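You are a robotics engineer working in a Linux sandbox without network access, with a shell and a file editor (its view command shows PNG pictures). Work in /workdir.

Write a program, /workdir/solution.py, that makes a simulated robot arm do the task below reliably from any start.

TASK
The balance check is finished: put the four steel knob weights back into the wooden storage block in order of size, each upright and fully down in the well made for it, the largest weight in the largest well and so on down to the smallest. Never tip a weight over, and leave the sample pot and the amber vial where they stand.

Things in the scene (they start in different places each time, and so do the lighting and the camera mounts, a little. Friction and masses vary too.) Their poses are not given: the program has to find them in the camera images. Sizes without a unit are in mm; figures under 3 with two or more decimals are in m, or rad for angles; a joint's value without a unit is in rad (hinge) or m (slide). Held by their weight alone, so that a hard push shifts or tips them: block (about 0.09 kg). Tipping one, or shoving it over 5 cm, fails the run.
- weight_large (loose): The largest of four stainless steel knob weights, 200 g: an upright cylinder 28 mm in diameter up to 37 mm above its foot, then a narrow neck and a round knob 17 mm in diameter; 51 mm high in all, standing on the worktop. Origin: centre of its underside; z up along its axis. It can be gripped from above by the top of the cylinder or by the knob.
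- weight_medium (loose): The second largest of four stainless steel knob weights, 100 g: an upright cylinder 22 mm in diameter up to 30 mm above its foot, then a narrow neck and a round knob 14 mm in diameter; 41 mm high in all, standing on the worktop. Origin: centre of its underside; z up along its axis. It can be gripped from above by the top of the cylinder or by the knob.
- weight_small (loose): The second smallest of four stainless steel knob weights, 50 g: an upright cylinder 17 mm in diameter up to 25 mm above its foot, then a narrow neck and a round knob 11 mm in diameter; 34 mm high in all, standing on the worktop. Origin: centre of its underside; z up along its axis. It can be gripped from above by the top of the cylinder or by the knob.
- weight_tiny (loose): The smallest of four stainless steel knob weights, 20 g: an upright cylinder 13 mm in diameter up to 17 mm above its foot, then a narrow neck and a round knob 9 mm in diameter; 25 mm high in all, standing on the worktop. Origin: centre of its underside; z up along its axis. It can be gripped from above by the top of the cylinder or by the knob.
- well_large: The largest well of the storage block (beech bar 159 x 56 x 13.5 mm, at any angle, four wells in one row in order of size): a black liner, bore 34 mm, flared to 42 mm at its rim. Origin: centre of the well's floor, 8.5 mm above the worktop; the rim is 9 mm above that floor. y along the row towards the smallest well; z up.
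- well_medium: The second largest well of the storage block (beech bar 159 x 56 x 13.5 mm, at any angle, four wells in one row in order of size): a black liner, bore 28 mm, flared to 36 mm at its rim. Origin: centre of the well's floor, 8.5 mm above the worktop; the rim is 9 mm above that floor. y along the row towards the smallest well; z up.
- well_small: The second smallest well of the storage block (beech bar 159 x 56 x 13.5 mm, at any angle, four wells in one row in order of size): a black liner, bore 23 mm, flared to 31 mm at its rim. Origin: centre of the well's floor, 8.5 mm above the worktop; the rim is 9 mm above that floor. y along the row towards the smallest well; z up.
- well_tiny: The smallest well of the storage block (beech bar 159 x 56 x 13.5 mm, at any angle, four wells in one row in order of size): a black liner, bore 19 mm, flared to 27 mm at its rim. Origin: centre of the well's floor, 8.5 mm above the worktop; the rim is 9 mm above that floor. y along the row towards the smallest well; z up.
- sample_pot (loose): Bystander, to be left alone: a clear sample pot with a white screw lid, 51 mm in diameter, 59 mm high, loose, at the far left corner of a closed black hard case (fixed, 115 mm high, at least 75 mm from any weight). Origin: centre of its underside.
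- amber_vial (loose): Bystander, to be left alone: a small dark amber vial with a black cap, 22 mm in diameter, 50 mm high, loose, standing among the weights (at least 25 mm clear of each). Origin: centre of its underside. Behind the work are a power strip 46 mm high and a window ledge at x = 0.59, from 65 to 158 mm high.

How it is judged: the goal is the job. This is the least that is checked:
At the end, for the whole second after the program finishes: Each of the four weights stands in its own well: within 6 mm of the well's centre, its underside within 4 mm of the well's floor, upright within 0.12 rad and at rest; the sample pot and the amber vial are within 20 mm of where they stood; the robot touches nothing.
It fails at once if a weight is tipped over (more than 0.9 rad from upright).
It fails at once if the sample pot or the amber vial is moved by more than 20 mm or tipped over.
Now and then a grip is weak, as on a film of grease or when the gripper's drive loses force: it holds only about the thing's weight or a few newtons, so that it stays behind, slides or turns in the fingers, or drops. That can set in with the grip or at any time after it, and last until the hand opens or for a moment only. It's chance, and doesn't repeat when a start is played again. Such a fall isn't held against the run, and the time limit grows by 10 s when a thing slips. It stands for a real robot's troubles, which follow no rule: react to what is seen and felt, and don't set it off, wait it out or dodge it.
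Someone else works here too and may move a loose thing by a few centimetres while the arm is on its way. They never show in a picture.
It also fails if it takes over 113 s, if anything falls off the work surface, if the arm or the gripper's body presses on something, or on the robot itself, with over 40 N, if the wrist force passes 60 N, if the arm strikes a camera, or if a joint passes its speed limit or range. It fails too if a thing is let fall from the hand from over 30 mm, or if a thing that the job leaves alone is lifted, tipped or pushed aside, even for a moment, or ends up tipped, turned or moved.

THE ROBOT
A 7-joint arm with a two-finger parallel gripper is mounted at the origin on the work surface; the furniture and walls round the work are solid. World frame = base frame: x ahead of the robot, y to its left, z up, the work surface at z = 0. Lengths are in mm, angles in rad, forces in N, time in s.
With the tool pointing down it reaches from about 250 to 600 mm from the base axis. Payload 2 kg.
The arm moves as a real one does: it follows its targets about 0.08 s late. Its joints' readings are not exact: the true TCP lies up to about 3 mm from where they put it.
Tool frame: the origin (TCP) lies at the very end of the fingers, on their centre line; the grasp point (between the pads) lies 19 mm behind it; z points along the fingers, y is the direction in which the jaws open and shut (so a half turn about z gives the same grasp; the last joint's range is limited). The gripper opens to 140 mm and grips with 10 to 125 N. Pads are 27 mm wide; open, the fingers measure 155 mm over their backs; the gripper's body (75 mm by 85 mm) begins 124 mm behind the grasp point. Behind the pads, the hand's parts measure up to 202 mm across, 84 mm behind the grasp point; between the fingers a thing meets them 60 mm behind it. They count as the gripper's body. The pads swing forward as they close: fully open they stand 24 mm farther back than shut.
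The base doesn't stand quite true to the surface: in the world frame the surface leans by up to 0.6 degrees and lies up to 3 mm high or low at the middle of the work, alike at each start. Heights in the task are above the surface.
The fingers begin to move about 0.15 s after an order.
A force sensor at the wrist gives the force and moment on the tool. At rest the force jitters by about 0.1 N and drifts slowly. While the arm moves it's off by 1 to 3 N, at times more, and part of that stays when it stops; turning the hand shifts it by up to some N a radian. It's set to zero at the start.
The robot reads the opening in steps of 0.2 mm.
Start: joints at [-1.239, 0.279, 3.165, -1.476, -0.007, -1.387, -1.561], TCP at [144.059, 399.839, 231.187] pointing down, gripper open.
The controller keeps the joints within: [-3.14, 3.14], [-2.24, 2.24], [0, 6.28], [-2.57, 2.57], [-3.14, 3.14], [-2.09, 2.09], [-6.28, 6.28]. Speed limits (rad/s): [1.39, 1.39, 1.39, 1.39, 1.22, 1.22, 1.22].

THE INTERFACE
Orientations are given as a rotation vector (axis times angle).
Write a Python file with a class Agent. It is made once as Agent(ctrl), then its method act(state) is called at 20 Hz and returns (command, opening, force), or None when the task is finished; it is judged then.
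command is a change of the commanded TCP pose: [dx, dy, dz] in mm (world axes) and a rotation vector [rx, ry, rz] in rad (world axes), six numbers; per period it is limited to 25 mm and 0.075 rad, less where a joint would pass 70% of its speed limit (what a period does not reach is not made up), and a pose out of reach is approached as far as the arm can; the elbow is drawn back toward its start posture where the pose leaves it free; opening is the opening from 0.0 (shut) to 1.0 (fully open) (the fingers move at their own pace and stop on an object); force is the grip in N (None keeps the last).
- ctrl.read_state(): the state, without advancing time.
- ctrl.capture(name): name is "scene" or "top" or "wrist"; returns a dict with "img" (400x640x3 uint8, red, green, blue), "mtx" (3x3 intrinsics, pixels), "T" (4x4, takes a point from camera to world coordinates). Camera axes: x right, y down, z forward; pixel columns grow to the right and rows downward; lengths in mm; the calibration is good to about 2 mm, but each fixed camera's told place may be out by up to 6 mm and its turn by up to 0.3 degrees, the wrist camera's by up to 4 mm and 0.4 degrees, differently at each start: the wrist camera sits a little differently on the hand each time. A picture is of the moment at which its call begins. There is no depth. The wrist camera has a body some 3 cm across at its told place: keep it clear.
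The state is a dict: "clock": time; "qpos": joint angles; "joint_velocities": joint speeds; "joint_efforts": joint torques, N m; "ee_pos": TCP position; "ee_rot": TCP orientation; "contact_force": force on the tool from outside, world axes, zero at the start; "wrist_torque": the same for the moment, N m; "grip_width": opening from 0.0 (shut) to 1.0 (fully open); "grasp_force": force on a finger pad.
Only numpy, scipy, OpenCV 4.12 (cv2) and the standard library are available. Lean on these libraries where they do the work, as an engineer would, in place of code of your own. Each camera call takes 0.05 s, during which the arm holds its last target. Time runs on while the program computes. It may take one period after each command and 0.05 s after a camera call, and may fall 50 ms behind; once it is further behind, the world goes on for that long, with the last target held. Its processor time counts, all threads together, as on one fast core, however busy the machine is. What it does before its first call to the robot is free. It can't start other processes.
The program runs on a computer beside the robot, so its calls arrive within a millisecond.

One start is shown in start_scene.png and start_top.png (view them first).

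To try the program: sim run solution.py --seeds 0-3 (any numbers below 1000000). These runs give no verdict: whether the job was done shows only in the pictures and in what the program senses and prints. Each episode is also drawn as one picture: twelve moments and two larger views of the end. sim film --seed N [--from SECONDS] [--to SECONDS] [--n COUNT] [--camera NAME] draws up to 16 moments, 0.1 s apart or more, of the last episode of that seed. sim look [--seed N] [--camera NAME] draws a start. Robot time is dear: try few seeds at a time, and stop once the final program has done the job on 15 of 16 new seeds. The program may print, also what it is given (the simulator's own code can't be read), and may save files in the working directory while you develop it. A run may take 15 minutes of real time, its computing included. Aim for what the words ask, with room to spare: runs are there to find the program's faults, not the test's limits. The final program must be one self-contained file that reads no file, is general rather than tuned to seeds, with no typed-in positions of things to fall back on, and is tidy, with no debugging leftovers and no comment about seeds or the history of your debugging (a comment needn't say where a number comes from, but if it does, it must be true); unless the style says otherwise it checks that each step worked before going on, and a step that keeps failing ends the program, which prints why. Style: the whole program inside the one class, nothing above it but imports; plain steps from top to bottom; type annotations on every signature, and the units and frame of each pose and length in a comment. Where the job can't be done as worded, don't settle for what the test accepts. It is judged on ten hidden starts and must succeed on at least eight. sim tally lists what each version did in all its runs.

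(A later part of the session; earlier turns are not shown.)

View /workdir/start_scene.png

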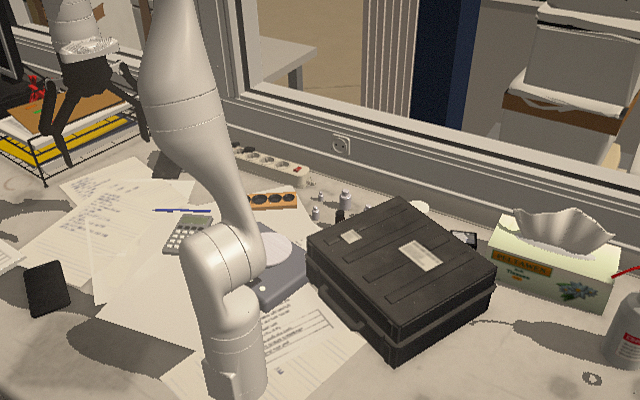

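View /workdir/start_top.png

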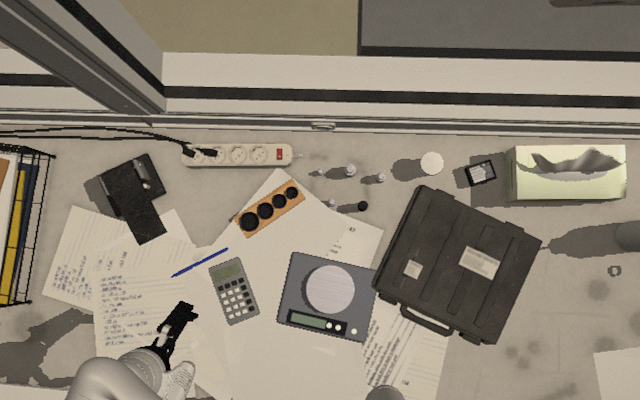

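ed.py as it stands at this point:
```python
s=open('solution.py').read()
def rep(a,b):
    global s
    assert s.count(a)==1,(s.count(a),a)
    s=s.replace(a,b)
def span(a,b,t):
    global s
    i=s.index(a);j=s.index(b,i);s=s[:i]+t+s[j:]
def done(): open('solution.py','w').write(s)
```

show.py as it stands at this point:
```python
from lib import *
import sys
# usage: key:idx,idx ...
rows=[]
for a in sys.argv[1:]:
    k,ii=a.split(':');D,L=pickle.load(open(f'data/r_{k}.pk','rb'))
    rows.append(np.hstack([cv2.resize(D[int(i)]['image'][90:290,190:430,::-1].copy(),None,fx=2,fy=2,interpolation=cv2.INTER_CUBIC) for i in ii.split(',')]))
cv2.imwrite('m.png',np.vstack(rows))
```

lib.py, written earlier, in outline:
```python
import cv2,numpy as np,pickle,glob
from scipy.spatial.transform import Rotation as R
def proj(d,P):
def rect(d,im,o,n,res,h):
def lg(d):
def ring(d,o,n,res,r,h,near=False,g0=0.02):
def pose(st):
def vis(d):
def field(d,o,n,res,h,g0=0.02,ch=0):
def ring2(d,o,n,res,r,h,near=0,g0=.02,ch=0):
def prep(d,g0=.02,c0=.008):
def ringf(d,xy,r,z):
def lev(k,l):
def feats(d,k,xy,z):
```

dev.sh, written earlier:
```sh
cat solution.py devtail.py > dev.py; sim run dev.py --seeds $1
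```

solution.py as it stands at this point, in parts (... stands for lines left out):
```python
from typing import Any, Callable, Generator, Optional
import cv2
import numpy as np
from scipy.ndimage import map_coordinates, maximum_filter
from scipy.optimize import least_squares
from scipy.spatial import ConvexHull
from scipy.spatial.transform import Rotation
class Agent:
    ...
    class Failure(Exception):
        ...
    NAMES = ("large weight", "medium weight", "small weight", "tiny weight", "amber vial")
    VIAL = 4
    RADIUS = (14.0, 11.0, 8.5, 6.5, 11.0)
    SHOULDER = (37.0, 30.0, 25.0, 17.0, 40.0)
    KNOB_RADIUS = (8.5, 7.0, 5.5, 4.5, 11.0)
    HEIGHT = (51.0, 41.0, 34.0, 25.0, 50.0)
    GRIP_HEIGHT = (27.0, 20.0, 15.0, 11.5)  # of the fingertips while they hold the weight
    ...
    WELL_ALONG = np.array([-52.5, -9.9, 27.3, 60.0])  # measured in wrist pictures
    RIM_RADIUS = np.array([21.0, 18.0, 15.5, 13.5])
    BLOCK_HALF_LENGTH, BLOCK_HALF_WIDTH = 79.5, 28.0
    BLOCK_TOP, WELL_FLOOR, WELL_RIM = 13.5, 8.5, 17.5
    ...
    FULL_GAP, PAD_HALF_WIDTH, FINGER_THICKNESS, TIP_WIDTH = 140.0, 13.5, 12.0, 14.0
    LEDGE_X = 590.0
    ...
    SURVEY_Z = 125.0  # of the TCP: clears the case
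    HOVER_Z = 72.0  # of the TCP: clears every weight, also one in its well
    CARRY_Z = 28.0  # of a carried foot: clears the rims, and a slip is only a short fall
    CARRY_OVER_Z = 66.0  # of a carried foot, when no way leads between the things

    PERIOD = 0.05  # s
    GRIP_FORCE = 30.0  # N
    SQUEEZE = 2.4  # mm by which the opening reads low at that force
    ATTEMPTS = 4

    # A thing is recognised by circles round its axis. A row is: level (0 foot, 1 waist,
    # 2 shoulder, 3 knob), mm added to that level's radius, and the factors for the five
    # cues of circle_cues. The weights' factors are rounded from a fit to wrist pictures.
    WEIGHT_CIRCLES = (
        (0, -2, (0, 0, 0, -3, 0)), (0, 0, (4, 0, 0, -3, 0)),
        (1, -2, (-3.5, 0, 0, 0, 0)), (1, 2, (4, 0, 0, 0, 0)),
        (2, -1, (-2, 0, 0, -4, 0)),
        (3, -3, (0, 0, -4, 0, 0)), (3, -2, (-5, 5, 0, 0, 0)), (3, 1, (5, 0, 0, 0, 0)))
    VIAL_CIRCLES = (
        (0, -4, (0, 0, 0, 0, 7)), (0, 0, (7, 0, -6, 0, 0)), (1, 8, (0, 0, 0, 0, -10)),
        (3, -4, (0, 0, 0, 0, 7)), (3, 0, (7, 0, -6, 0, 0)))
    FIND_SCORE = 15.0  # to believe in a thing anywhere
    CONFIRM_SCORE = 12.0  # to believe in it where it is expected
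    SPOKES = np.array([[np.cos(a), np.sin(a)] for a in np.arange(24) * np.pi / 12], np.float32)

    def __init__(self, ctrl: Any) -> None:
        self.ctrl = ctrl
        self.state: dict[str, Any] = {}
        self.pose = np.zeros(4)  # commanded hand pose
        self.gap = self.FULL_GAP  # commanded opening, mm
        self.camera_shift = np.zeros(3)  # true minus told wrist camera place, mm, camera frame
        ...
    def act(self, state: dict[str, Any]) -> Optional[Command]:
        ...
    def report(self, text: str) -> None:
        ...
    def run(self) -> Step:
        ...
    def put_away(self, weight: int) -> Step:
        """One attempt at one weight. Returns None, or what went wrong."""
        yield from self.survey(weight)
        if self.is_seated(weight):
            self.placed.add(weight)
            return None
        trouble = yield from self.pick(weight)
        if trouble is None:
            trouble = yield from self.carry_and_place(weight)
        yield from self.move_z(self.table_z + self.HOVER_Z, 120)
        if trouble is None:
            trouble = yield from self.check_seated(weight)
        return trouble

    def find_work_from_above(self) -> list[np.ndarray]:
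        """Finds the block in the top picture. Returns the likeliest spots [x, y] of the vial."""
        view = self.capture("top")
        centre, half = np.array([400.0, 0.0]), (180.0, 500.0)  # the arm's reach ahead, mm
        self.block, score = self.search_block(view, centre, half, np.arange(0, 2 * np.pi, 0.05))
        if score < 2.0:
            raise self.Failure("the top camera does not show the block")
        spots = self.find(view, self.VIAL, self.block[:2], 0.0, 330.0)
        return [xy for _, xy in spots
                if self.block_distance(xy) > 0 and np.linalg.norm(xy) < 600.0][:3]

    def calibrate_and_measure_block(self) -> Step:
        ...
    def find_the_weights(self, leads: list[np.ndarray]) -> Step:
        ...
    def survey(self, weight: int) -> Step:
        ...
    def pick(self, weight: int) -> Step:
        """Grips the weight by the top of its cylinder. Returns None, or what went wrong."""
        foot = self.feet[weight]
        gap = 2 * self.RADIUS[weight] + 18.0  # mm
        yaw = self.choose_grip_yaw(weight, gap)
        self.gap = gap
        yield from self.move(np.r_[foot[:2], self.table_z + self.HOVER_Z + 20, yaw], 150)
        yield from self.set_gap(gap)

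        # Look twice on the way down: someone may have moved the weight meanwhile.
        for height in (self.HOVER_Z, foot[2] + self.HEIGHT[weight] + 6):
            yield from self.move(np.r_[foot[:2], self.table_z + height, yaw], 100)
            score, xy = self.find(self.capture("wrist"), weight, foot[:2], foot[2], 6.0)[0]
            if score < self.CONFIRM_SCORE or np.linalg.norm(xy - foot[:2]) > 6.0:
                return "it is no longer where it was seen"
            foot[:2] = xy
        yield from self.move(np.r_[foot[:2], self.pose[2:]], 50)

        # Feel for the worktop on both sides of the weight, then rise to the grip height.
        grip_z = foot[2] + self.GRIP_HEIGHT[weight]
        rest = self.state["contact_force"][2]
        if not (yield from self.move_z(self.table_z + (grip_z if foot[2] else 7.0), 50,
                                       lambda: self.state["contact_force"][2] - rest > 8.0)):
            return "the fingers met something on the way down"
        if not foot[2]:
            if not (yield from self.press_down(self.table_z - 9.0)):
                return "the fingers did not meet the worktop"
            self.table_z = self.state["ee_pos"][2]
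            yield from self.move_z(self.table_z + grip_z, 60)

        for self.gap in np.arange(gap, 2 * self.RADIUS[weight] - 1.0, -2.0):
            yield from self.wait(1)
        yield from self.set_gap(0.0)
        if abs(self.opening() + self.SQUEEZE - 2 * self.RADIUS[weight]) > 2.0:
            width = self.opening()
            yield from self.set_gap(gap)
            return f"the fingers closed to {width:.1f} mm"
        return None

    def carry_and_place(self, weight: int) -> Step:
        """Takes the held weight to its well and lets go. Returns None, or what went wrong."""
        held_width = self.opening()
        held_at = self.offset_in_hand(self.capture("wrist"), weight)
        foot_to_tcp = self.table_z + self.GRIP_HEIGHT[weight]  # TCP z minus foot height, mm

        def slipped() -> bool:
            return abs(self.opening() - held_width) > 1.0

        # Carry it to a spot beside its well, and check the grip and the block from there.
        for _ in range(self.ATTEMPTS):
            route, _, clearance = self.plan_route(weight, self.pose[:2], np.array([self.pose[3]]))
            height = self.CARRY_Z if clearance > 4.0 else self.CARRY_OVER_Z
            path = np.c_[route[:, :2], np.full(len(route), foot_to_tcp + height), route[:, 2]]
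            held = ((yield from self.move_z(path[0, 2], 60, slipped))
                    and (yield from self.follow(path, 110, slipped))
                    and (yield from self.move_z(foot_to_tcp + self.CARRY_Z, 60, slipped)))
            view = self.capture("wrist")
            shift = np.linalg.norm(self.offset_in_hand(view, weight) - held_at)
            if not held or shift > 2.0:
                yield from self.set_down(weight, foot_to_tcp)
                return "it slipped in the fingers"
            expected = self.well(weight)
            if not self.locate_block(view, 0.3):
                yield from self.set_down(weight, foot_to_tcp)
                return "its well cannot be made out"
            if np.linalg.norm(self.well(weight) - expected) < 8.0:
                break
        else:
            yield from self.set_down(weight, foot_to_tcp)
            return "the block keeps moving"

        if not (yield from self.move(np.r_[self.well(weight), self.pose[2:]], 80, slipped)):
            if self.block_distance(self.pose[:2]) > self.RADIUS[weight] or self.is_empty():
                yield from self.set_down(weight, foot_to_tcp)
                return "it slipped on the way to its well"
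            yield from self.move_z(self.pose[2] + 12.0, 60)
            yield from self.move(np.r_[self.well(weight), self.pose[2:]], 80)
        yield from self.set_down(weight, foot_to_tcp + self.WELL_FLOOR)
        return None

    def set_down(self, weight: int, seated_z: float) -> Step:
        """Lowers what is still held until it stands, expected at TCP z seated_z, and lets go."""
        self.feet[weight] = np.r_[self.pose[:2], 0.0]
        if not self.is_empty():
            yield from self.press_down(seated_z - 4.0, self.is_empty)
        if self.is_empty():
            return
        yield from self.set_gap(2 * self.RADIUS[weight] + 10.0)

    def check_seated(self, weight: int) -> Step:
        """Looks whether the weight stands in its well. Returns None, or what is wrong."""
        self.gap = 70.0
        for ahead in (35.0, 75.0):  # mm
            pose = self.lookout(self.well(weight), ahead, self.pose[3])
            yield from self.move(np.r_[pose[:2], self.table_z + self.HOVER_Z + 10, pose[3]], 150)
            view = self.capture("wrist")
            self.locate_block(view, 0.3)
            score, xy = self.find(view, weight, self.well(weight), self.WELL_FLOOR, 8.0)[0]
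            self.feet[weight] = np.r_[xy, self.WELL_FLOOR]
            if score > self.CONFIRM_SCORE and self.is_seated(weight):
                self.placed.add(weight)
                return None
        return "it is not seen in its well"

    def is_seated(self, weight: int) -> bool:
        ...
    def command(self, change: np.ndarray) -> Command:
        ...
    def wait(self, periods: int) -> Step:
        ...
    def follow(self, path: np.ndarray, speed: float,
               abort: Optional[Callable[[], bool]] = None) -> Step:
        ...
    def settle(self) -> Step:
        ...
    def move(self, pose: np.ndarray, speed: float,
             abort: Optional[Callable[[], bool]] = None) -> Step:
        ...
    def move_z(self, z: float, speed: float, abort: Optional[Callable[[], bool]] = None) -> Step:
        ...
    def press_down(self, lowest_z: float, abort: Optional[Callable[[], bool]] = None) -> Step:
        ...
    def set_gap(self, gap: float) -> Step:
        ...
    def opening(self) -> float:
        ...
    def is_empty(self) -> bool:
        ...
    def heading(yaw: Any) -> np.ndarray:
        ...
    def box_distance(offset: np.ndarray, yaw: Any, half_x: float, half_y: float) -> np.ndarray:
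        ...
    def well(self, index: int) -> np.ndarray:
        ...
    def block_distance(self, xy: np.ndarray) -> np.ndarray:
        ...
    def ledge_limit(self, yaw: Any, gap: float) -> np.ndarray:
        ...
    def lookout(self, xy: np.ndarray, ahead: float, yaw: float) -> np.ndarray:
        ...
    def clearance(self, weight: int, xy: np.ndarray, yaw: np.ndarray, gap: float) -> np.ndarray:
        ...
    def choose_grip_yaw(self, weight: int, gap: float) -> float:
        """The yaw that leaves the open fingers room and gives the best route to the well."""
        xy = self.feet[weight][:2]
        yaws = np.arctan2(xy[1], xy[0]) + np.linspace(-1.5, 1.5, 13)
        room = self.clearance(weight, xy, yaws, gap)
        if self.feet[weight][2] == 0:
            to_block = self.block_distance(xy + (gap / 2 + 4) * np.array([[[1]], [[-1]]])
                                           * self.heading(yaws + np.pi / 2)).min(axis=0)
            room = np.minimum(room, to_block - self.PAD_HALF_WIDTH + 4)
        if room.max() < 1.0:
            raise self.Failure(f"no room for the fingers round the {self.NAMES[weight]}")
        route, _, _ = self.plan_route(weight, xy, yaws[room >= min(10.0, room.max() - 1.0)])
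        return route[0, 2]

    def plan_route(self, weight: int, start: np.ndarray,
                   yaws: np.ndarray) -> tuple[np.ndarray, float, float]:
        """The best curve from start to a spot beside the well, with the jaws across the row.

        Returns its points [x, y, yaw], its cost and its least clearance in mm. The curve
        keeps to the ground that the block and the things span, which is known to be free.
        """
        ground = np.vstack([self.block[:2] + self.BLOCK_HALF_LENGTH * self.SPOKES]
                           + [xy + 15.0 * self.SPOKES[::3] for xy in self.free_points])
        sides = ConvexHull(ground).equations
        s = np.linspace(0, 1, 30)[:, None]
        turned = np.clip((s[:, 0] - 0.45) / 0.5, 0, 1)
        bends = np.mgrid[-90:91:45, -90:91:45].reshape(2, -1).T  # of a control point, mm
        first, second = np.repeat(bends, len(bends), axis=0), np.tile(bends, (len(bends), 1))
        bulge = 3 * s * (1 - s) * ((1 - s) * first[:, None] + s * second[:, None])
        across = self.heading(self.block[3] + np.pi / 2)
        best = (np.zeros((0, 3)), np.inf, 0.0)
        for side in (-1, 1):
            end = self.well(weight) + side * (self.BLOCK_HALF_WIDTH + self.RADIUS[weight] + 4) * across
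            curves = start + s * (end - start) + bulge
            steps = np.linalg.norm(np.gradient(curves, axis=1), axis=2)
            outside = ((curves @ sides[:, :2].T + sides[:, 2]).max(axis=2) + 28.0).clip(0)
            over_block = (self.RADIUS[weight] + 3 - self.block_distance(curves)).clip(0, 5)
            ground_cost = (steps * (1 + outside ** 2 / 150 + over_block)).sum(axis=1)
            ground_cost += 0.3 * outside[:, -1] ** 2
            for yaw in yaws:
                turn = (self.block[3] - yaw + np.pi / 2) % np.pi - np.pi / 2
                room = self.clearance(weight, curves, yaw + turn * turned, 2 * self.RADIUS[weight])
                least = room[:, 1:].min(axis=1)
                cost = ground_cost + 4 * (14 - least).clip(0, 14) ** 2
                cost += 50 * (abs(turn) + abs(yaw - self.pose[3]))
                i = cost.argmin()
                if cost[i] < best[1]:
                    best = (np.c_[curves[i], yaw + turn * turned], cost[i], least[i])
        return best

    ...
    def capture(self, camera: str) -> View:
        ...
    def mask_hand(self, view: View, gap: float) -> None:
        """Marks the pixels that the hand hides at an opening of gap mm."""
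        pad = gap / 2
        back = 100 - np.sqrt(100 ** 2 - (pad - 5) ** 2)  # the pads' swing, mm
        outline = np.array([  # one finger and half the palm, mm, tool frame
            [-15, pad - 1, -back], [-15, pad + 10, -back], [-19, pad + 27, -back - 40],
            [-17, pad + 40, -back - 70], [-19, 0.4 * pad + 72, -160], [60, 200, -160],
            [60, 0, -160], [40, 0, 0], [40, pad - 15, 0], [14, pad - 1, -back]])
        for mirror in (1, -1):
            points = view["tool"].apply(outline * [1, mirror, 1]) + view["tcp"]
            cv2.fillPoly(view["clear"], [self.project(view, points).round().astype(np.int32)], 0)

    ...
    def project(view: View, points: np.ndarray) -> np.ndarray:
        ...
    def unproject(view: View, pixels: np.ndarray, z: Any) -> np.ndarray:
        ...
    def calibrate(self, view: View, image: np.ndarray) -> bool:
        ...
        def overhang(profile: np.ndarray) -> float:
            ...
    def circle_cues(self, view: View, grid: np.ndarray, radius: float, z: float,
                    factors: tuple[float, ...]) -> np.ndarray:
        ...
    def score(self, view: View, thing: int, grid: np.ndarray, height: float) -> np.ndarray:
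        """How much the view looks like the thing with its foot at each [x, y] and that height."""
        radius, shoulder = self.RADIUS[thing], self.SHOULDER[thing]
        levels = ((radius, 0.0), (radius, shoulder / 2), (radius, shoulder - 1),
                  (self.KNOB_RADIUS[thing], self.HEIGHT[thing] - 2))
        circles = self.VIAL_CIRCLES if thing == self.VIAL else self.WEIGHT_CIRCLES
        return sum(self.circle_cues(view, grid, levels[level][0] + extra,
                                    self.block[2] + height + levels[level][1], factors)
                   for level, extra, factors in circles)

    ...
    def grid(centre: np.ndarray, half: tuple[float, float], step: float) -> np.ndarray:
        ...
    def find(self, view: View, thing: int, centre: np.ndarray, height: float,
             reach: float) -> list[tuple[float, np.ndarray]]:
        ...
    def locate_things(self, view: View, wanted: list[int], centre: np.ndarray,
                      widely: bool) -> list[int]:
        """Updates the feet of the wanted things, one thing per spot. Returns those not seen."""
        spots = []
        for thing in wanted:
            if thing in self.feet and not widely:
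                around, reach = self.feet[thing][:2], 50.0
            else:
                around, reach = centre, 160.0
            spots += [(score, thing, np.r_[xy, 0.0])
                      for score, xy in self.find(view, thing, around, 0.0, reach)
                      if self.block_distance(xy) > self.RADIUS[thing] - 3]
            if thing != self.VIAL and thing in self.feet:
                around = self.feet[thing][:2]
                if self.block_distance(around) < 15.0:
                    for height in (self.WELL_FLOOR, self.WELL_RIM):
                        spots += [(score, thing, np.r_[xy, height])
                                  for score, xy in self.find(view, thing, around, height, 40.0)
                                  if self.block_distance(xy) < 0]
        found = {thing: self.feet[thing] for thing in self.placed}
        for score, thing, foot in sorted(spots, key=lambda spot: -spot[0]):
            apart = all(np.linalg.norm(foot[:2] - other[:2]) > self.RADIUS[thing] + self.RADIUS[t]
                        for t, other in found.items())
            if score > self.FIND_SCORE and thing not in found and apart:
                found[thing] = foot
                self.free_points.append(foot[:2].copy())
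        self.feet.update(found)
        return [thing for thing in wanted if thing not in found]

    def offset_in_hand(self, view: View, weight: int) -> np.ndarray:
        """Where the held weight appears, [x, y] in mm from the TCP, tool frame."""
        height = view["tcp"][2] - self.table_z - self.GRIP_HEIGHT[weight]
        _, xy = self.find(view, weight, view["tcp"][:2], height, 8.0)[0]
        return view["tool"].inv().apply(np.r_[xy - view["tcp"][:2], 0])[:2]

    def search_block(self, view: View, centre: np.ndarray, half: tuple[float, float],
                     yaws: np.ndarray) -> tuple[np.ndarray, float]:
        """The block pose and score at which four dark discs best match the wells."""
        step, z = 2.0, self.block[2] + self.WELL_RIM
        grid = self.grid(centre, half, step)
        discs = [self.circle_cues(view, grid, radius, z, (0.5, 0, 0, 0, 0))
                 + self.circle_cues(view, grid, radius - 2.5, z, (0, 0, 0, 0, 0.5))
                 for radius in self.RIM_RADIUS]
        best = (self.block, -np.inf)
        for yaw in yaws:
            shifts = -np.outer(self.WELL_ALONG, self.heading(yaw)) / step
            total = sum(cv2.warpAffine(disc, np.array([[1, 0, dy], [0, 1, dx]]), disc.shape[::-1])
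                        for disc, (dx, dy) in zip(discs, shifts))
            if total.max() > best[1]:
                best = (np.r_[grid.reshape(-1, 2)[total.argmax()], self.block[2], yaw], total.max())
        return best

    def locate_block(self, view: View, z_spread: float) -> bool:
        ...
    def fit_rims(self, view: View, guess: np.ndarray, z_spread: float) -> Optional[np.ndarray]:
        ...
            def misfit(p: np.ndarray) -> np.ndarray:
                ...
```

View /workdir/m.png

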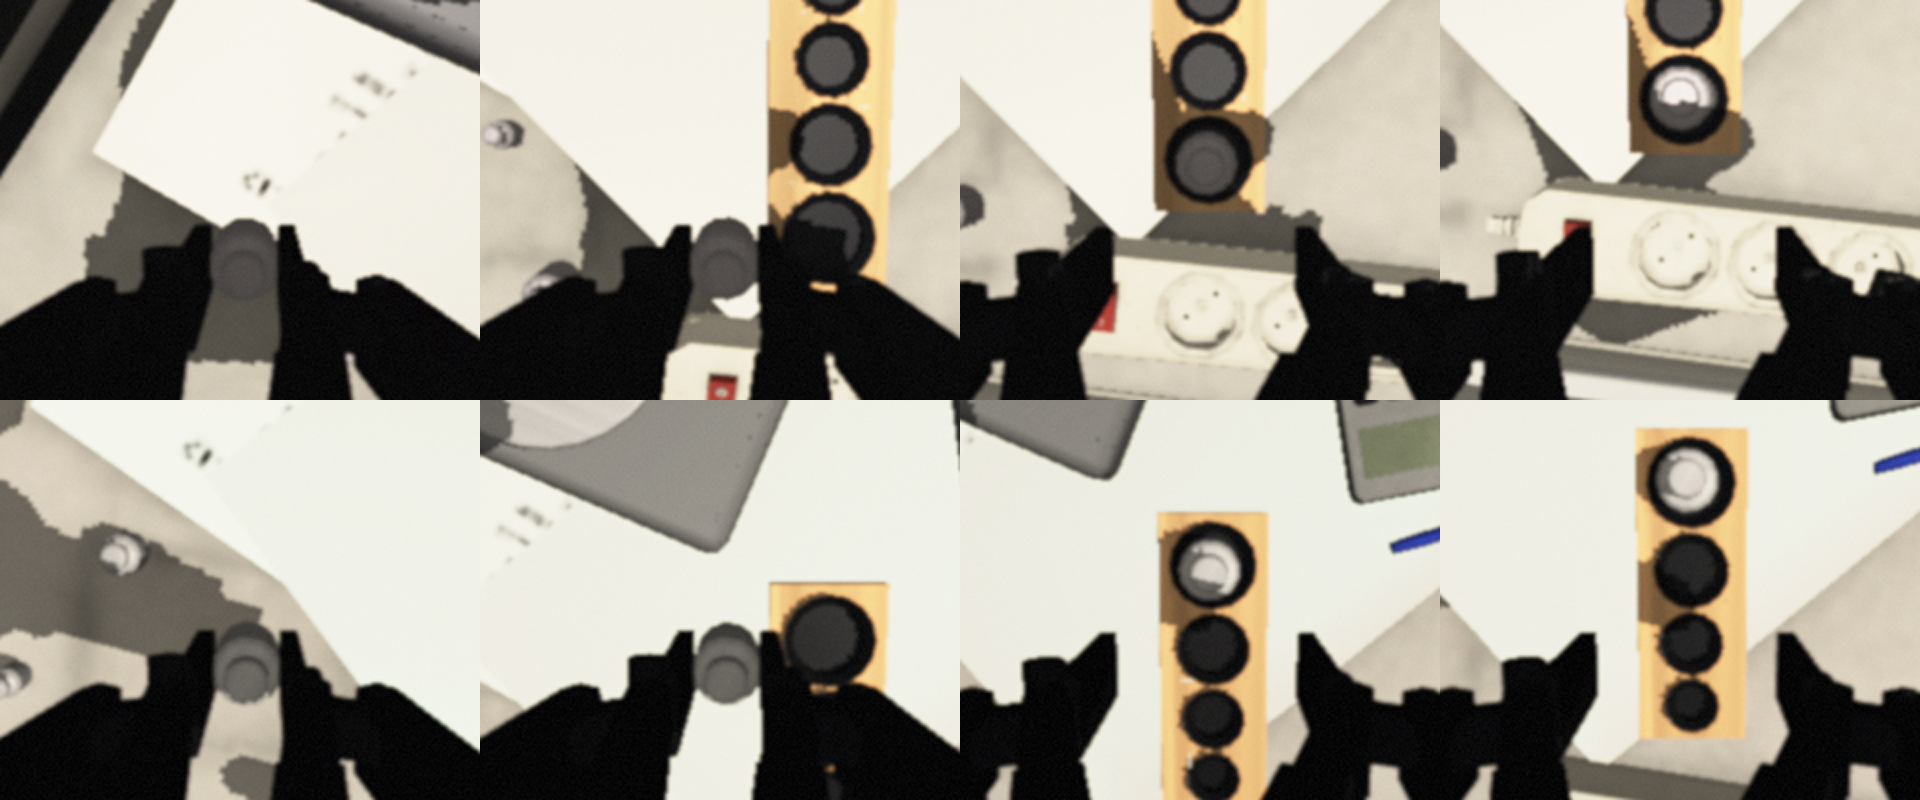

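```bash
cd /workdir; python3 - <<'E'
from ed import *
rep('''    VIAL_CIRCLES = (''','''    SEATED_CIRCLES = (  # a weight against the black liner
        (2, -0.5, (-12, 0, -4, 0, 0)), (3, -2, (-5, 5, -4, 0, 0)), (3, 1, (5, 0, 0, 0, 0)))
    VIAL_CIRCLES = (''')
rep('''        circles = self.VIAL_CIRCLES if thing == self.VIAL else self.WEIGHT_CIRCLES
''','''        circles = self.SEATED_CIRCLES if height == self.WELL_FLOOR else self.WEIGHT_CIRCLES
        circles = self.VIAL_CIRCLES if thing == self.VIAL else circles
''')
span("            if thing != self.VIAL and thing in self.feet:","        found = {thing",'''            if thing in self.feet and self.block_distance(self.feet[thing][:2]) < 20.0:
                spots += self.find_on_block(view, thing)
''')
rep('''    def offset_in_hand(''','''    def find_on_block(self, view: View, weight: int) -> list[tuple[float, int, np.ndarray]]:
        """Spots (score, weight, foot) in the weight's own well and on the wood beside it."""
        if weight == self.VIAL:
            return []
        score, xy = self.find(view, weight, self.well(weight), self.WELL_FLOOR, 6.0)[0]
        spots = [(score + self.FIND_SCORE - self.SEATED_SCORE, weight, np.r_[xy, self.WELL_FLOOR])]
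        for score, xy in self.find(view, weight, self.well(weight), self.WELL_RIM, 36.0):
            if self.block_distance(xy) < 0 and all(
                    np.linalg.norm(xy - self.well(i)) > 8.0 for i in range(4)):
                spots.append((score, weight, np.r_[xy, self.WELL_RIM]))
        return spots

    def offset_in_hand(''')
rep("    CONFIRM_SCORE = 12.0  # to believe in it where it is expected\n","    CONFIRM_SCORE = 12.0  # to believe in it where it is expected\n    SEATED_SCORE = 8.0  # to believe in a weight in its well\n")
rep("if score > self.CONFIRM_SCORE and self.is","if score > self.SEATED_SCORE and self.is")
rep("for ahead in (35.0, 75.0)","for ahead in (55.0, 25.0)")
done()
E
rm data/r_*; sh dev.sh 2-3; cat data/r_*.txt
```

```text
seed 2: ran (74.26 s, 0.76 s of it while the program computed)
  peaks (forces smoothed over 0.04 s; joint_speed as a share of its limit): {'wrist_N': 9.57, 'joint_speed': 0.52}; upsets: ['weight_large was moved 19 mm at 4.6 s']
  printed:
    key 6697
     22.3 s  large weight: in its well
     38.6 s  medium weight: in its well
     55.5 s  small weight: in its well
     72.9 s  tiny weight: in its well
     72.9 s  all four weights are in their wells
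seed 3: ran (75.28 s, 0.58 s of it while the program computed)
  peaks (forces smoothed over 0.04 s; joint_speed as a share of its limit): {'wrist_N': 9.0, 'joint_speed': 0.54}; upsets: ['weight_large was moved 25 mm at 4.0 s']
  printed:
    key 1950
     23.3 s  large weight: in its well
     39.6 s  medium weight: in its well
     57.4 s  small weight: in its well
     72.3 s  tiny weight: its well cannot be made out
     73.9 s  tiny weight: in its well
     73.9 s  all four weights are in their wells
seed 2 drawn, picture: /workdir/pics/film_17_2.png
seed 3 drawn, picture: /workdir/pics/film_17_3.png
2 run
   [3.8] cal True [ 1.5 -0.3  0. ]
   [3.8] block img 3 True [415.5 276.5  10. ] 3.29
   [6.0] things img 4 {3: '[441.2 130.8   0. ]', 2: '[499.8  21.2   0. ]', 1: '[508.8 160.8   0. ]', 0: '[410.2  81.    0. ]', 4: '[513.8  96.8   0. ]'} missing []
   [7.0] things img 5 {3: '[441.2 130.8   0. ]', 2: '[500.   21.2   0. ]', 1: '[508.8 161.    0. ]', 0: '[410.2  81.    0. ]', 4: '[515.   95.8   0. ]'} missing []
   [7.1] route clear 15.2 [410.2  81.    0.2] [474.2 238.7   0.1]
   [9.6] find pick 0 img 6 score 15.8 d [-1.2  0. ]
   [10.2] find pick 0 img 7 score 15.9 d [-0.2  0.2]
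   [12.7] press True z 3.0 lowest -9.0 [ 0.1 -0.3 -0.2] w 45.9 gf 0.0
   [14.5] find offset_in_hand 0 img 8 score 12.1 d [-0.5  0.8]
   [14.5] route clear 16.3 [408.8  81.2   0.2] [474.2 238.7   0.1]
   [18.0] find offset_in_hand 0 img 9 score 12.0 d [-0.8  1. ]
   [18.0] block img 9 True [414.9 276.7   8.6] 3.291
   [21.2] press True z 37.8 lowest 34.5 [-0.  -0.4 -1.9] w 25.3 gf 30.7
   [23.4] block img 10 True [415.7 277.3   8.6] 3.29
   [23.4] find check_seated 0 img 10 score 17.9 d [-0.5 -0.2]
23.3 large weight: in its well
   [25.1] things img 11 {3: '[441.2 130.8   0. ]', 2: '[500.   20.8   0. ]', 1: '[509. 161.   0.]', 4: '[516.5  95.5   0. ]'} missing []
   [25.1] route clear 20.4 [509.  161.    0.1] [431.8 236.3   0.1]
   [26.6] find pick 1 img 12 score 21.3 d [0.2 1.5]
   [27.4] find pick 1 img 13 score 20.2 d [0.  0.2]
   [29.8] press True z 3.3 lowest -6.0 [ 0.1 -0.1 -0.1] w 40.1 gf 0.0
   [31.5] find offset_in_hand 1 img 14 score 13.7 d [-0.2  1. ]
   [31.5] route clear 20.4 [509.2 162.8   0.1] [431.8 236.3   0.1]
   [34.2] find offset_in_hand 1 img 15 score 11.9 d [-1.   0.5]
   [34.2] block img 15 True [414.2 276.7   8.6] 3.293
   [37.4] press True z 30.1 lowest 27.8 [ 0.3 -0.2 -0.9] w 19.8 gf 24.4
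   [39.6] block img 16 True [415.2 277.1   8.6] 3.289
   [39.6] find check_seated 1 img 16 score 14.2 d [-0.2 -0.5]
39.6 medium weight: in its well
   [41.5] things img 17 {3: '[441.2 130.8   0. ]', 2: '[500.2  20.5   0. ]', 4: '[515.  96.   0.]'} missing []
   [41.5] route clear 13.1 [500.2  20.5   0.5] [394.1 233.    0.1]
   [43.8] find pick 2 img 18 score 22.5 d [-0.5  0.2]
   [44.7] find pick 2 img 19 score 20.3 d [0.  0.2]
   [46.9] press True z 4.8 lowest -5.7 [ 0.1 -0.2  0.2] w 34.9 gf 0.0
   [48.5] find offset_in_hand 2 img 20 score 12.7 d [-0.5  0.5]
   [48.5] route clear 13.2 [499.8  21.    0.5] [394.1 233.    0.1]
   [52.2] find offset_in_hand 2 img 21 score 10.2 d [-0.5  0.8]
   [52.2] block img 21 True [413.5 276.8   8.7] 3.295
   [55.4] press True z 25.7 lowest 24.3 [-0.  -0.1  0.2] w 14.1 gf 30.9
   [57.5] block img 22 True [414.7 277.    8.9] 3.29
   [57.5] find check_seated 2 img 22 score 14.0 d [-0.8 -0.2]
57.4 small weight: in its well
   [59.2] things img 23 {3: '[441.2 130.8   0. ]', 4: '[515.5  96.5   0. ]'} missing []
   [59.2] route clear 13.7 [441.2 130.8   0.3] [361.  230.1   0.1]
   [60.9] find pick 3 img 24 score 19.9 d [-1.  0.]
   [61.9] find pick 3 img 25 score 18.6 d [0.2 0.5]
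   [64.2] press True z 3.7 lowest -4.2 [ 0.4 -0.2 -0.1] w 31.0 gf 0.0
   [65.7] find offset_in_hand 3 img 26 score 10.8 d [-0.5  0.8]
   [65.7] route clear 13.7 [440.5 131.2   0.3] [361.  230.1   0.1]
   [68.4] find offset_in_hand 3 img 27 score 8.5 d [-0.8  1. ]
   [68.4] block img 27 False [414.7 277.    8.9] 3.29
   [71.0] press True z 16.1 lowest 11.2 [-0.1 -0.2 -0.2] w 9.5 gf 29.7
72.3 tiny weight: its well cannot be made out
   [73.9] find find_on_block 3 img 28 score 10.0 d [ 2.5 -3.5]
   [73.9] things img 28 {3: '[357.8 264.6   8.5]', 4: '[515.8  97.2   0. ]'} missing []
73.9 tiny weight: in its well
73.9 all four weights are in their wells
   [4.0] cal True [ 0.1 -2.7  0. ]
   [4.1] block img 3 True [410.5 279.    6.7] 0.209
   [6.1] things img 4 {2: '[428.2  63.8   0. ]', 3: '[494.   27.5   0. ]', 1: '[509.5 100.8   0. ]', 0: '[458.2 123.8   0. ]', 4: '[516.5 161.8   0. ]'} missing []
   [7.5] things img 5 {2: '[428.5  63.2   0. ]', 3: '[494.2  27.5   0. ]', 1: '[509.8 100.2   0. ]', 0: '[458.2 123.    0. ]', 4: '[517.5 161.8   0. ]'} missing []
   [7.5] route clear 23.7 [458.2 123.    0.3] [368.6 223.1   0.2]
   [9.1] find pick 0 img 6 score 18.2 d [-0.5  0. ]
   [9.7] find pick 0 img 7 score 18.2 d [-0.2  0. ]
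   [12.1] press True z 2.9 lowest -9.0 [ 0.1 -0.2  0.1] w 45.9 gf 0.0
   [14.0] find offset_in_hand 0 img 8 score 16.8 d [-1.   0.2]
   [14.0] route clear 24.4 [457.5 123.    0.3] [368.6 223.1   0.2]
   [16.9] find offset_in_hand 0 img 9 score 14.0 d [-0.5  0.8]
   [16.9] block img 9 True [408.6 277.6   6.7] 0.209
   [20.1] press True z 37.2 lowest 34.4 [-0.2 -0.2 -2.3] w 25.3 gf 30.8
   [22.3] block img 10 True [409.4 278.8   6.6] 0.204
   [22.3] find check_seated 0 img 10 score 20.3 d [ 0.  -1.5]
22.3 large weight: in its well
   [24.2] things img 11 {2: '[428.2  63.5   0. ]', 3: '[494.2  27.2   0. ]', 1: '[509.8 100.2   0. ]', 4: '[517.  160.8   0. ]'} missing []
   [24.2] route clear 19.7 [509.8 100.2   0.2] [408.4 234.7   0.2]
   [25.6] find pick 1 img 12 score 18.4 d [-0.2  0.2]
   [26.3] find pick 1 img 13 score 21.0 d [-0.2 -0.2]
   [28.8] press True z 3.8 lowest -6.1 [ 0.1 -0.   0.2] w 40.1 gf 0.0
   [30.5] find offset_in_hand 1 img 14 score 16.4 d [-0.2  0.8]
   [30.5] route clear 19.7 [509.2 100.2   0.2] [408.4 234.7   0.2]
   [33.5] find offset_in_hand 1 img 15 score 14.6 d [-0.5  0.8]
   [33.5] block img 15 True [409.4 278.4   6.6] 0.207
   [36.7] press True z 30.5 lowest 28.3 [-0.4 -0.   0.1] w 19.3 gf 31.0
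   [38.7] block img 16 True [410.  279.2   6.6] 0.207
   [38.7] find check_seated 1 img 16 score 16.3 d [ 0.8 -0.2]
38.6 medium weight: in its well
   [40.5] things img 17 {2: '[428.5  63.2   0. ]', 3: '[494.2  27.2   0. ]', 4: '[517.  161.8   0. ]'} missing []
   [40.5] route clear 18.9 [428.5  63.2   0.1] [445.1 245.2   0.2]
   [42.3] find pick 2 img 18 score 16.0 d [-0.2 -0.5]
   [43.2] find pick 2 img 19 score 22.3 d [-0.8  0.2]
   [45.6] press True z 4.1 lowest -5.2 [-0.  -0.3  0.4] w 34.9 gf 0.0
   [47.2] find offset_in_hand 2 img 20 score 13.9 d [0.  0.2]
   [47.2] route clear 18.9 [427.5  63.    0.1] [445.1 245.2   0.2]
   [50.3] find offset_in_hand 2 img 21 score 11.7 d [-0.2  0.5]
   [50.3] block img 21 True [409.9 278.8   6.6] 0.21
   [53.5] press False z 23.2 lowest 23.6 [-0.3 -0.1  0.5] w 16.2 gf 7.0
   [55.5] block img 22 True [410.6 279.5   6.6] 0.208
   [55.5] find check_seated 2 img 22 score 14.2 d [ 0.  -0.2]
55.5 small weight: in its well
   [57.3] things img 23 {3: '[494.2  27.2   0. ]', 4: '[517.2 161.2   0. ]'} missing []
   [57.3] route clear 18.3 [494.2  27.2   0.3] [477.2 254.3   0.2]
   [59.5] find pick 3 img 24 score 20.2 d [-0.2  0.2]
   [60.5] find pick 3 img 25 score 20.3 d [ 0.  -0.5]
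   [62.6] press True z 4.9 lowest -4.9 [-0.4  0.3  0.1] w 31.0 gf 0.0
   [64.1] find offset_in_hand 3 img 26 score 11.0 d [0. 0.]
   [64.1] route clear 18.2 [494.   27.    0.3] [477.2 254.3   0.2]
   [67.7] find offset_in_hand 3 img 27 score 8.8 d [0. 0.]
   [67.7] block img 27 True [410.4 278.9   6.6] 0.206
   [70.8] press True z 22.7 lowest 20.9 [-0.4 -0.4  0.1] w 9.6 gf 29.6
   [72.9] block img 28 True [411.  279.8   6.7] 0.206
   [72.9] find check_seated 3 img 28 score 15.4 d [0.  0.8]
72.9 tiny weight: in its well
72.9 all four weights are in their wells
```

```bash
cd /workdir; python3 show.py 1950:21,22,26,27 6697:21,22,27,28; python3 -c "
from lib import *
for k in ('6697','1950'):
  D,L=pickle.load(open(f'data/r_{k}.pk','rb'));p=None
  for st,ps,g in L:
    c=(round(st['grip_width']*140,1),round(st['grasp_force']/3)*3)
    if g==0 and c!=p and st['clock']>8:print(k,'%.2f'%st['clock'],c,st['ee_pos'].round(0))
    p=c
"
```

View /workdir/m.png

```text
6697 13.61 (32.0, 0) [458. 123.  30.]
6697 13.66 (30.1, 0) [458. 123.  30.]
6697 13.71 (28.0, 0) [458. 123.  30.]
6697 13.76 (25.3, 30) [458. 123.  30.]
6697 30.11 (26.1, 0) [509. 100.  24.]
6697 30.16 (24.1, 0) [509. 100.  24.]
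6697 30.21 (22.0, 0) [509. 100.  24.]
6697 30.26 (19.3, 30) [509. 100.  24.]
6697 46.81 (21.0, 0) [428.  63.  19.]
6697 46.86 (19.1, 0) [428.  63.  19.]
6697 46.91 (17.0, 0) [428.  63.  19.]
6697 46.96 (14.1, 30) [428.  63.  19.]
6697 51.81 (15.8, 9) [436. 284.  42.]
6697 51.86 (16.2, 6) [436. 284.  41.]
6697 63.71 (17.0, 0) [494.  27.  16.]
6697 63.76 (15.1, 0) [494.  27.  16.]
6697 63.81 (13.1, 0) [494.  27.  16.]
6697 63.86 (9.6, 30) [494.  27.  17.]
1950 14.18 (32.0, 0) [409.  81.  30.]
1950 14.22 (30.1, 0) [409.  81.  30.]
1950 14.28 (28.0, 0) [409.  81.  30.]
1950 14.32 (25.3, 30) [409.  81.  30.]
1950 14.38 (25.5, 30) [409.  81.  30.]
1950 14.57 (25.3, 30) [409.  81.  30.]
1950 20.82 (25.5, 30) [467. 284.  37.]
1950 21.12 (25.3, 30) [467. 284.  38.]
1950 31.18 (26.1, 0) [509. 163.  23.]
1950 31.23 (24.1, 0) [509. 163.  23.]
1950 31.27 (22.0, 0) [509. 163.  23.]
1950 31.32 (19.3, 30) [509. 163.  24.]
1950 32.38 (19.6, 27) [509. 163.  51.]
1950 32.42 (19.6, 24) [509. 163.  51.]
1950 32.48 (19.8, 24) [509. 163.  51.]
1950 48.12 (21.0, 0) [500.  21.  20.]
1950 48.17 (19.1, 0) [500.  21.  20.]
1950 48.23 (17.0, 0) [500.  21.  20.]
1950 48.27 (14.1, 30) [500.  21.  20.]
1950 65.33 (17.0, 0) [441. 131.  15.]
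1950 65.38 (15.1, 0) [441. 131.  15.]
1950 65.42 (13.1, 0) [441. 131.  15.]
1950 65.47 (9.5, 30) [441. 131.  15.]
1950 70.72 (9.5, 33) [361. 230.  16.]
1950 70.97 (9.5, 30) [361. 230.  16.]
```

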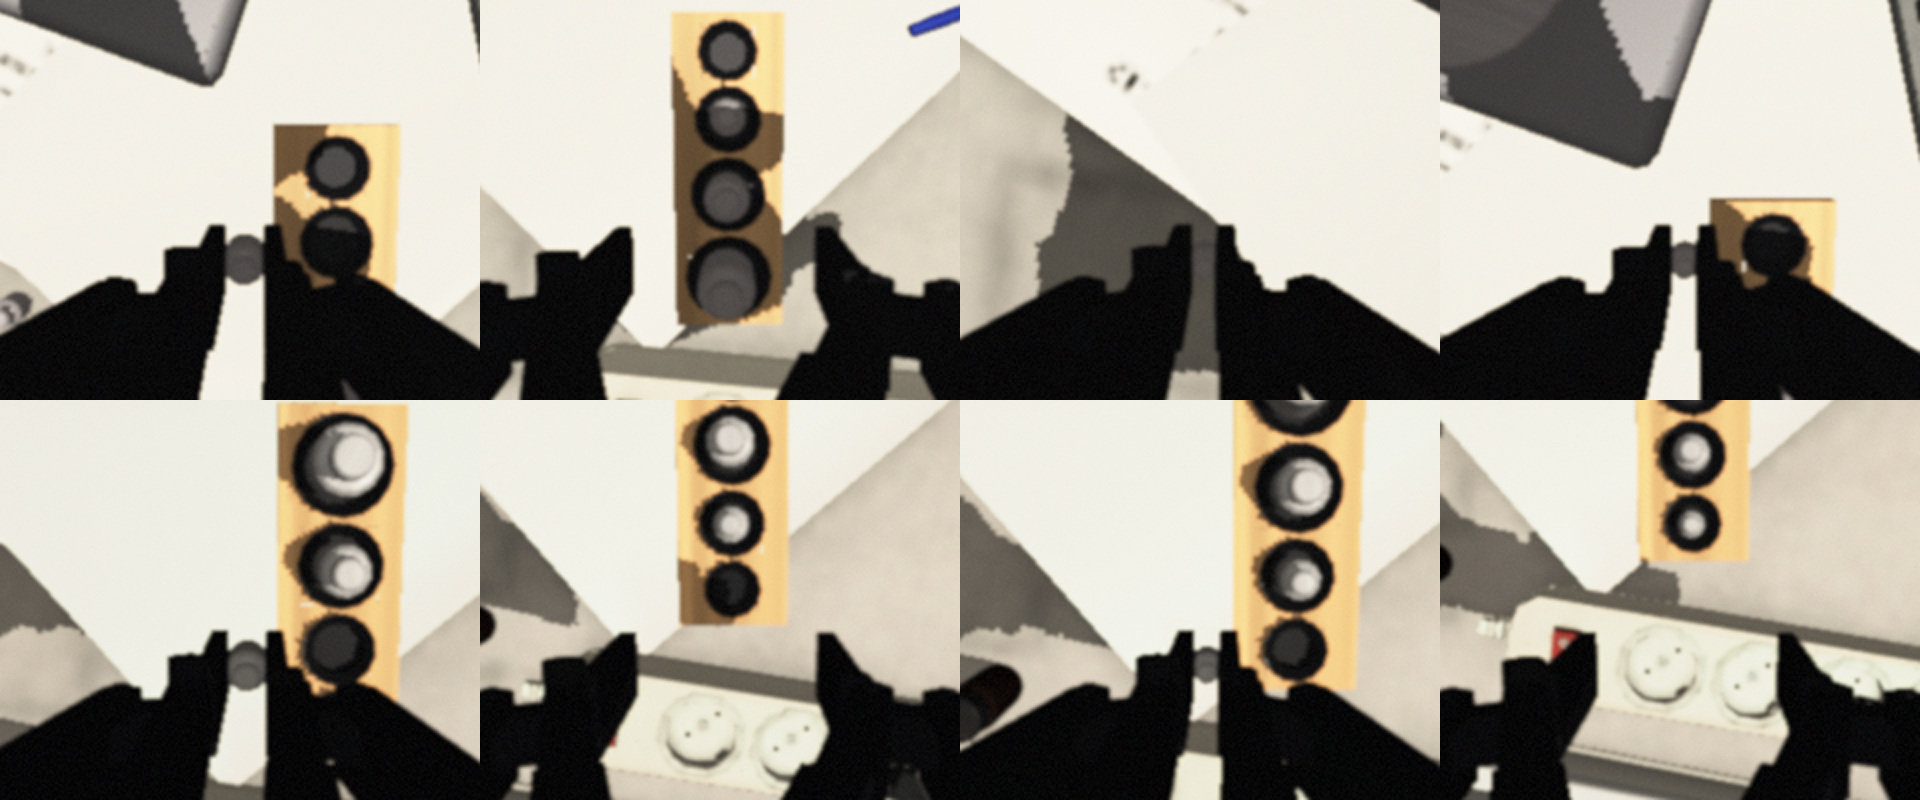

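```bash
cd /workdir; python3 - <<'E'
from ed import *
span("            [-15, pad - 1, -back], [-15, pad + 10","        for mirror in",'''            [-15, pad - 1, -back], [-15, pad + 9, -back], [-15, pad + 14, -back - 36],
            [-15, pad + 23, -back - 36], [-15, pad + 22, -back - 70], [-15, pad + 37, -back - 70],
            [-17, 0.4 * pad + 70, -160], [60, 200, -160], [60, 0, -160], [40, 0, 0],
            [40, pad - 15, 0], [14, pad - 1, -back]])
''')
span("        trouble = yield from self.pick(weight)","    def find_work_from_above",'''        trouble = yield from self.pick(weight)
        if trouble is not None:
            yield from self.move_z(self.table_z + self.HOVER_Z, 120)
            return trouble
        trouble = yield from self.carry_and_place(weight)
        yield from self.move_z(self.table_z + self.HOVER_Z, 120)
        if trouble is None:
            return (yield from self.check_seated(weight))
        return trouble

''')
span("        yield from self.move(np.r_[foot[:2], self.table_z + self.HOVER_Z + 20","        if not foot[2]:",'''
        # Look twice on the way down: someone may have moved the weight meanwhile.
        for height in (self.HOVER_Z, foot[2] + self.HEIGHT[weight] + 6):
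            yield from self.move(np.r_[foot[:2], self.table_z + height, yaw], 160)
            yield from self.set_gap(gap)
            spots = self.find(self.capture("wrist"), weight, foot[:2], foot[2], 14.0)
            score, xy = spots[0]
            if score < self.CONFIRM_SCORE or np.linalg.norm(xy - foot[:2]) > 5.0:
                return "it is no longer where it was seen"
            foot[:2] = xy

        # Feel for the worktop on both sides of the weight, then rise to the grip height.
        grip_z = foot[2] + self.GRIP_HEIGHT[weight]
        rest = self.state["contact_force"][2]
        low = np.r_[foot[:2], self.table_z + (grip_z if foot[2] else 7.0), yaw]
        if not (yield from self.move(low, 60, lambda: self.state["contact_force"][2] - rest > 8.0)):
            return "the fingers met something on the way down"
''')
span("        def slipped() -> bool:","    def check_seated",'''        def slipped() -> bool:
            return abs(self.opening() - held_width) > 1.0

        def sagged() -> bool:
            return self.opening() < held_width - 1.0

        def must_stop() -> bool:
            return self.is_empty() or (slipped() and self.can_set_down(weight))

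        # Carry it to a spot beside its well, and check the grip and the block from there.
        for _ in range(self.ATTEMPTS):
            route, clearance = self.plan_route(weight, self.pose[:2], np.array([self.pose[3]]))
            height = self.CARRY_Z if clearance > 4.0 else self.CARRY_OVER_Z
            path = np.c_[route[:, :2], np.full(len(route), foot_to_tcp + height), route[:, 2]]
            arrived = ((yield from self.move_z(path[0, 2], 70, must_stop))
                       and (yield from self.follow(path, 110, must_stop))
                       and (yield from self.move_z(foot_to_tcp + self.CARRY_Z, 70, must_stop)))
            view = self.capture("wrist")
            shift = np.linalg.norm(self.offset_in_hand(view, weight) - held_at)
            if not arrived or slipped() or shift > 2.0:
                yield from self.set_down(weight, foot_to_tcp)
                return "it slipped in the fingers"
            expected = self.well(weight)
            if not self.locate_block(view, 0.3):
                yield from self.set_down(weight, foot_to_tcp)
                return "its well cannot be made out"
            if np.linalg.norm(self.well(weight) - expected) < 8.0:
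                break
        else:
            yield from self.set_down(weight, foot_to_tcp)
            return "the block keeps moving"

        # Cross to the well. If it sags over the block, the well is the nearest safe place.
        if not (yield from self.move(np.r_[self.well(weight), self.pose[2:]], 100, sagged)):
            if self.is_empty() or self.can_set_down(weight):
                yield from self.set_down(weight, foot_to_tcp)
                return "it slipped on the way to its well"
            yield from self.move_z(self.pose[2] + 14.0, 70)
            yield from self.move(np.r_[self.well(weight), self.pose[2:]], 100)
        yield from self.set_down(weight, foot_to_tcp + self.WELL_FLOOR)
        return None

    def can_set_down(self, weight: int) -> bool:
        """Whether the worktop under the hand has room for the weight and the opening fingers."""
        xy, yaw, gap = self.pose[:2], self.pose[3], 2 * self.RADIUS[weight] + self.RELEASE
        return self.block_distance(xy) > self.STAND_OFF - 2 and self.clearance(weight, xy, yaw, gap) > 2

    def set_down(self, weight: int, standing_z: float) -> Step:
        """Lowers what is still held until it stands, expected at TCP z standing_z, and lets go."""
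        self.feet[weight] = np.r_[self.pose[:2], 0.0]
        yield from self.press_down(standing_z - 4.0, self.is_empty)
        if not self.is_empty():
            yield from self.set_gap(2 * self.RADIUS[weight] + self.RELEASE)

''')
rep("    ATTEMPTS = 4\n","    RELEASE = 10.0  # mm by which the fingers open past a weight to let it go\n    STAND_OFF = 22.0  # mm from the block's side to a weight that waits beside it\n    ATTEMPTS = 4\n")
rep("(self.BLOCK_HALF_WIDTH + self.RADIUS[weight] + 4)","(self.BLOCK_HALF_WIDTH + self.STAND_OFF)")
rep("(self.RADIUS[weight] + 3 - self.block_distance(curves))","(self.STAND_OFF - self.block_distance(curves))")
rep("route, _, _ = self","route, _ = self")
rep("tuple[np.ndarray, float, float]:\n        \"\"\"The best","tuple[np.ndarray, float]:\n        \"\"\"The best")
rep("[x, y, yaw], its cost and its least","[x, y, yaw] and its least")
rep("best = (np.zeros((0, 3)), np.inf, 0.0)","best, lowest_cost = (np.zeros((0, 3)), 0.0), np.inf")
rep('''                if cost[i] < best[1]:
                    best = (np.c_[curves[i], yaw + turn * turned], cost[i], least[i])''','''                if cost[i] < lowest_cost:
                    best, lowest_cost = (np.c_[curves[i], yaw + turn * turned], least[i]), cost[i]''')
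span("            to_block = self.block_distance(xy +","        if room.max() < 1.0",'''            for x, y in self.grid(np.zeros(2), (1.0, 1.0), 1.0).reshape(-1, 2):
                corner = (xy + x * self.PAD_HALF_WIDTH * self.heading(yaws)
                          + y * (gap / 2 + self.TIP_WIDTH / 2) * self.heading(yaws + np.pi / 2))
                room = np.minimum(room, self.block_distance(corner))
''')
done()
E
sed -i 's/%o\[2\]/%o[1]/' devtail.py
cat > off.py <<'E'
from lib import *
import solution
def load(k):return pickle.load(open(f'data/r_{k}.pk','rb'))
def view(d):
    class C:
        def read_state(s):return dict(ee_pos=d['tcp'],ee_rot=d['tool'].as_rotvec(),grip_width=d['st']['grip_width'])
        def capture(s,n):
            T=np.eye(4);T[:3,:3]=d['axes'];T[:3,3]=d['place'];return dict(img=d['image'],mtx=d['matrix'],T=T)
    a=solution.Agent(C());a.block=d['block'].copy();a.table_z=d['table'];a.feet=dict(d['feet']);a.state=d['st'];return a,a.capture('wrist')
E
cat > t13.py <<'E'
from off import *
ims=[]
for k in('1950','6697'):
    D,L=load(k)
    for i,d in enumerate(D[4:],4):
        a,v=view(d)
        if d['tag'] in('check_seated','survey'):
            ok=a.locate_block(v,.3)
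            print(k,i,d['tag'],ok,[ '%.1f(%.1f)'%(s,np.linalg.norm(p-a.well(w))) for w in range(4) for s,p in a.find(v,w,a.well(w),8.5,2)[:1]])
        if i in(9,27,4,22) and k=='1950':ims.append((d['image'][...,::-1]*.7+70*(1-v['clear'])[...,None]*[0,0,1]).astype(np.uint8))
D,L=load('1950');a,v=view(D[27]);print(a.locate_block(v,.3),a.block);a,v=view(D[28]);print(a.find(v,3,np.array([361,230]),0,50)[:3])
cv2.imwrite('m.png',np.vstack([np.hstack(ims[:2]),np.hstack(ims[2:])]))
E
python3 t13.py
```

View /workdir/m.png

```text
1950 5 survey True ['-0.9(5.1)', '-3.8(0.2)', '-1.6(4.1)', '10.8(5.5)']
1950 10 check_seated True ['17.9(0.6)', '10.2(4.0)', '8.2(2.8)', '9.4(2.7)']
1950 11 survey True ['13.6(2.3)', '-2.3(4.0)', '-1.9(4.0)', '10.5(5.7)']
1950 16 check_seated True ['17.6(0.7)', '14.2(0.6)', '6.2(2.4)', '8.4(0.4)']
1950 17 survey True ['11.9(2.8)', '14.9(2.0)', '-2.0(4.0)', '1.3(2.9)']
1950 22 check_seated True ['12.5(2.0)', '16.2(0.4)', '14.0(0.8)', '6.7(2.2)']
1950 23 survey True ['14.9(2.4)', '16.4(1.8)', '17.6(0.8)', '11.8(5.3)']
1950 28 survey True ['9.8(2.5)', '20.1(1.0)', '20.9(1.0)', '9.9(2.7)']
6697 5 survey True ['-2.9(4.0)', '-3.5(0.5)', '-2.6(4.1)', '2.1(4.3)']
6697 10 check_seated True ['20.3(1.5)', '6.8(4.3)', '8.7(4.5)', '8.1(4.5)']
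6697 11 survey True ['13.3(3.4)', '-3.7(1.8)', '-2.9(4.3)', '-0.9(1.8)']
6697 16 check_seated True ['20.5(1.4)', '16.3(0.8)', '5.7(0.7)', '9.9(1.5)']
6697 17 survey True ['12.8(3.5)', '15.2(1.1)', '-1.8(4.0)', '0.0(3.6)']
6697 22 check_seated True ['16.2(1.1)', '18.1(0.7)', '14.2(0.2)', '9.4(1.5)']
6697 23 survey True ['13.8(3.6)', '16.9(1.1)', '15.5(0.2)', '2.9(4.0)']
6697 28 check_seated True ['15.1(1.8)', '18.6(0.8)', '15.9(0.2)', '15.4(0.8)']
True [413.245 277.102   8.939   3.29 ]
[(15.91288948059082, array([363., 229.])), (11.130820274353027, array([357.25, 232.25])), (10.030545234680176, array([397.75, 270.75]))]
```

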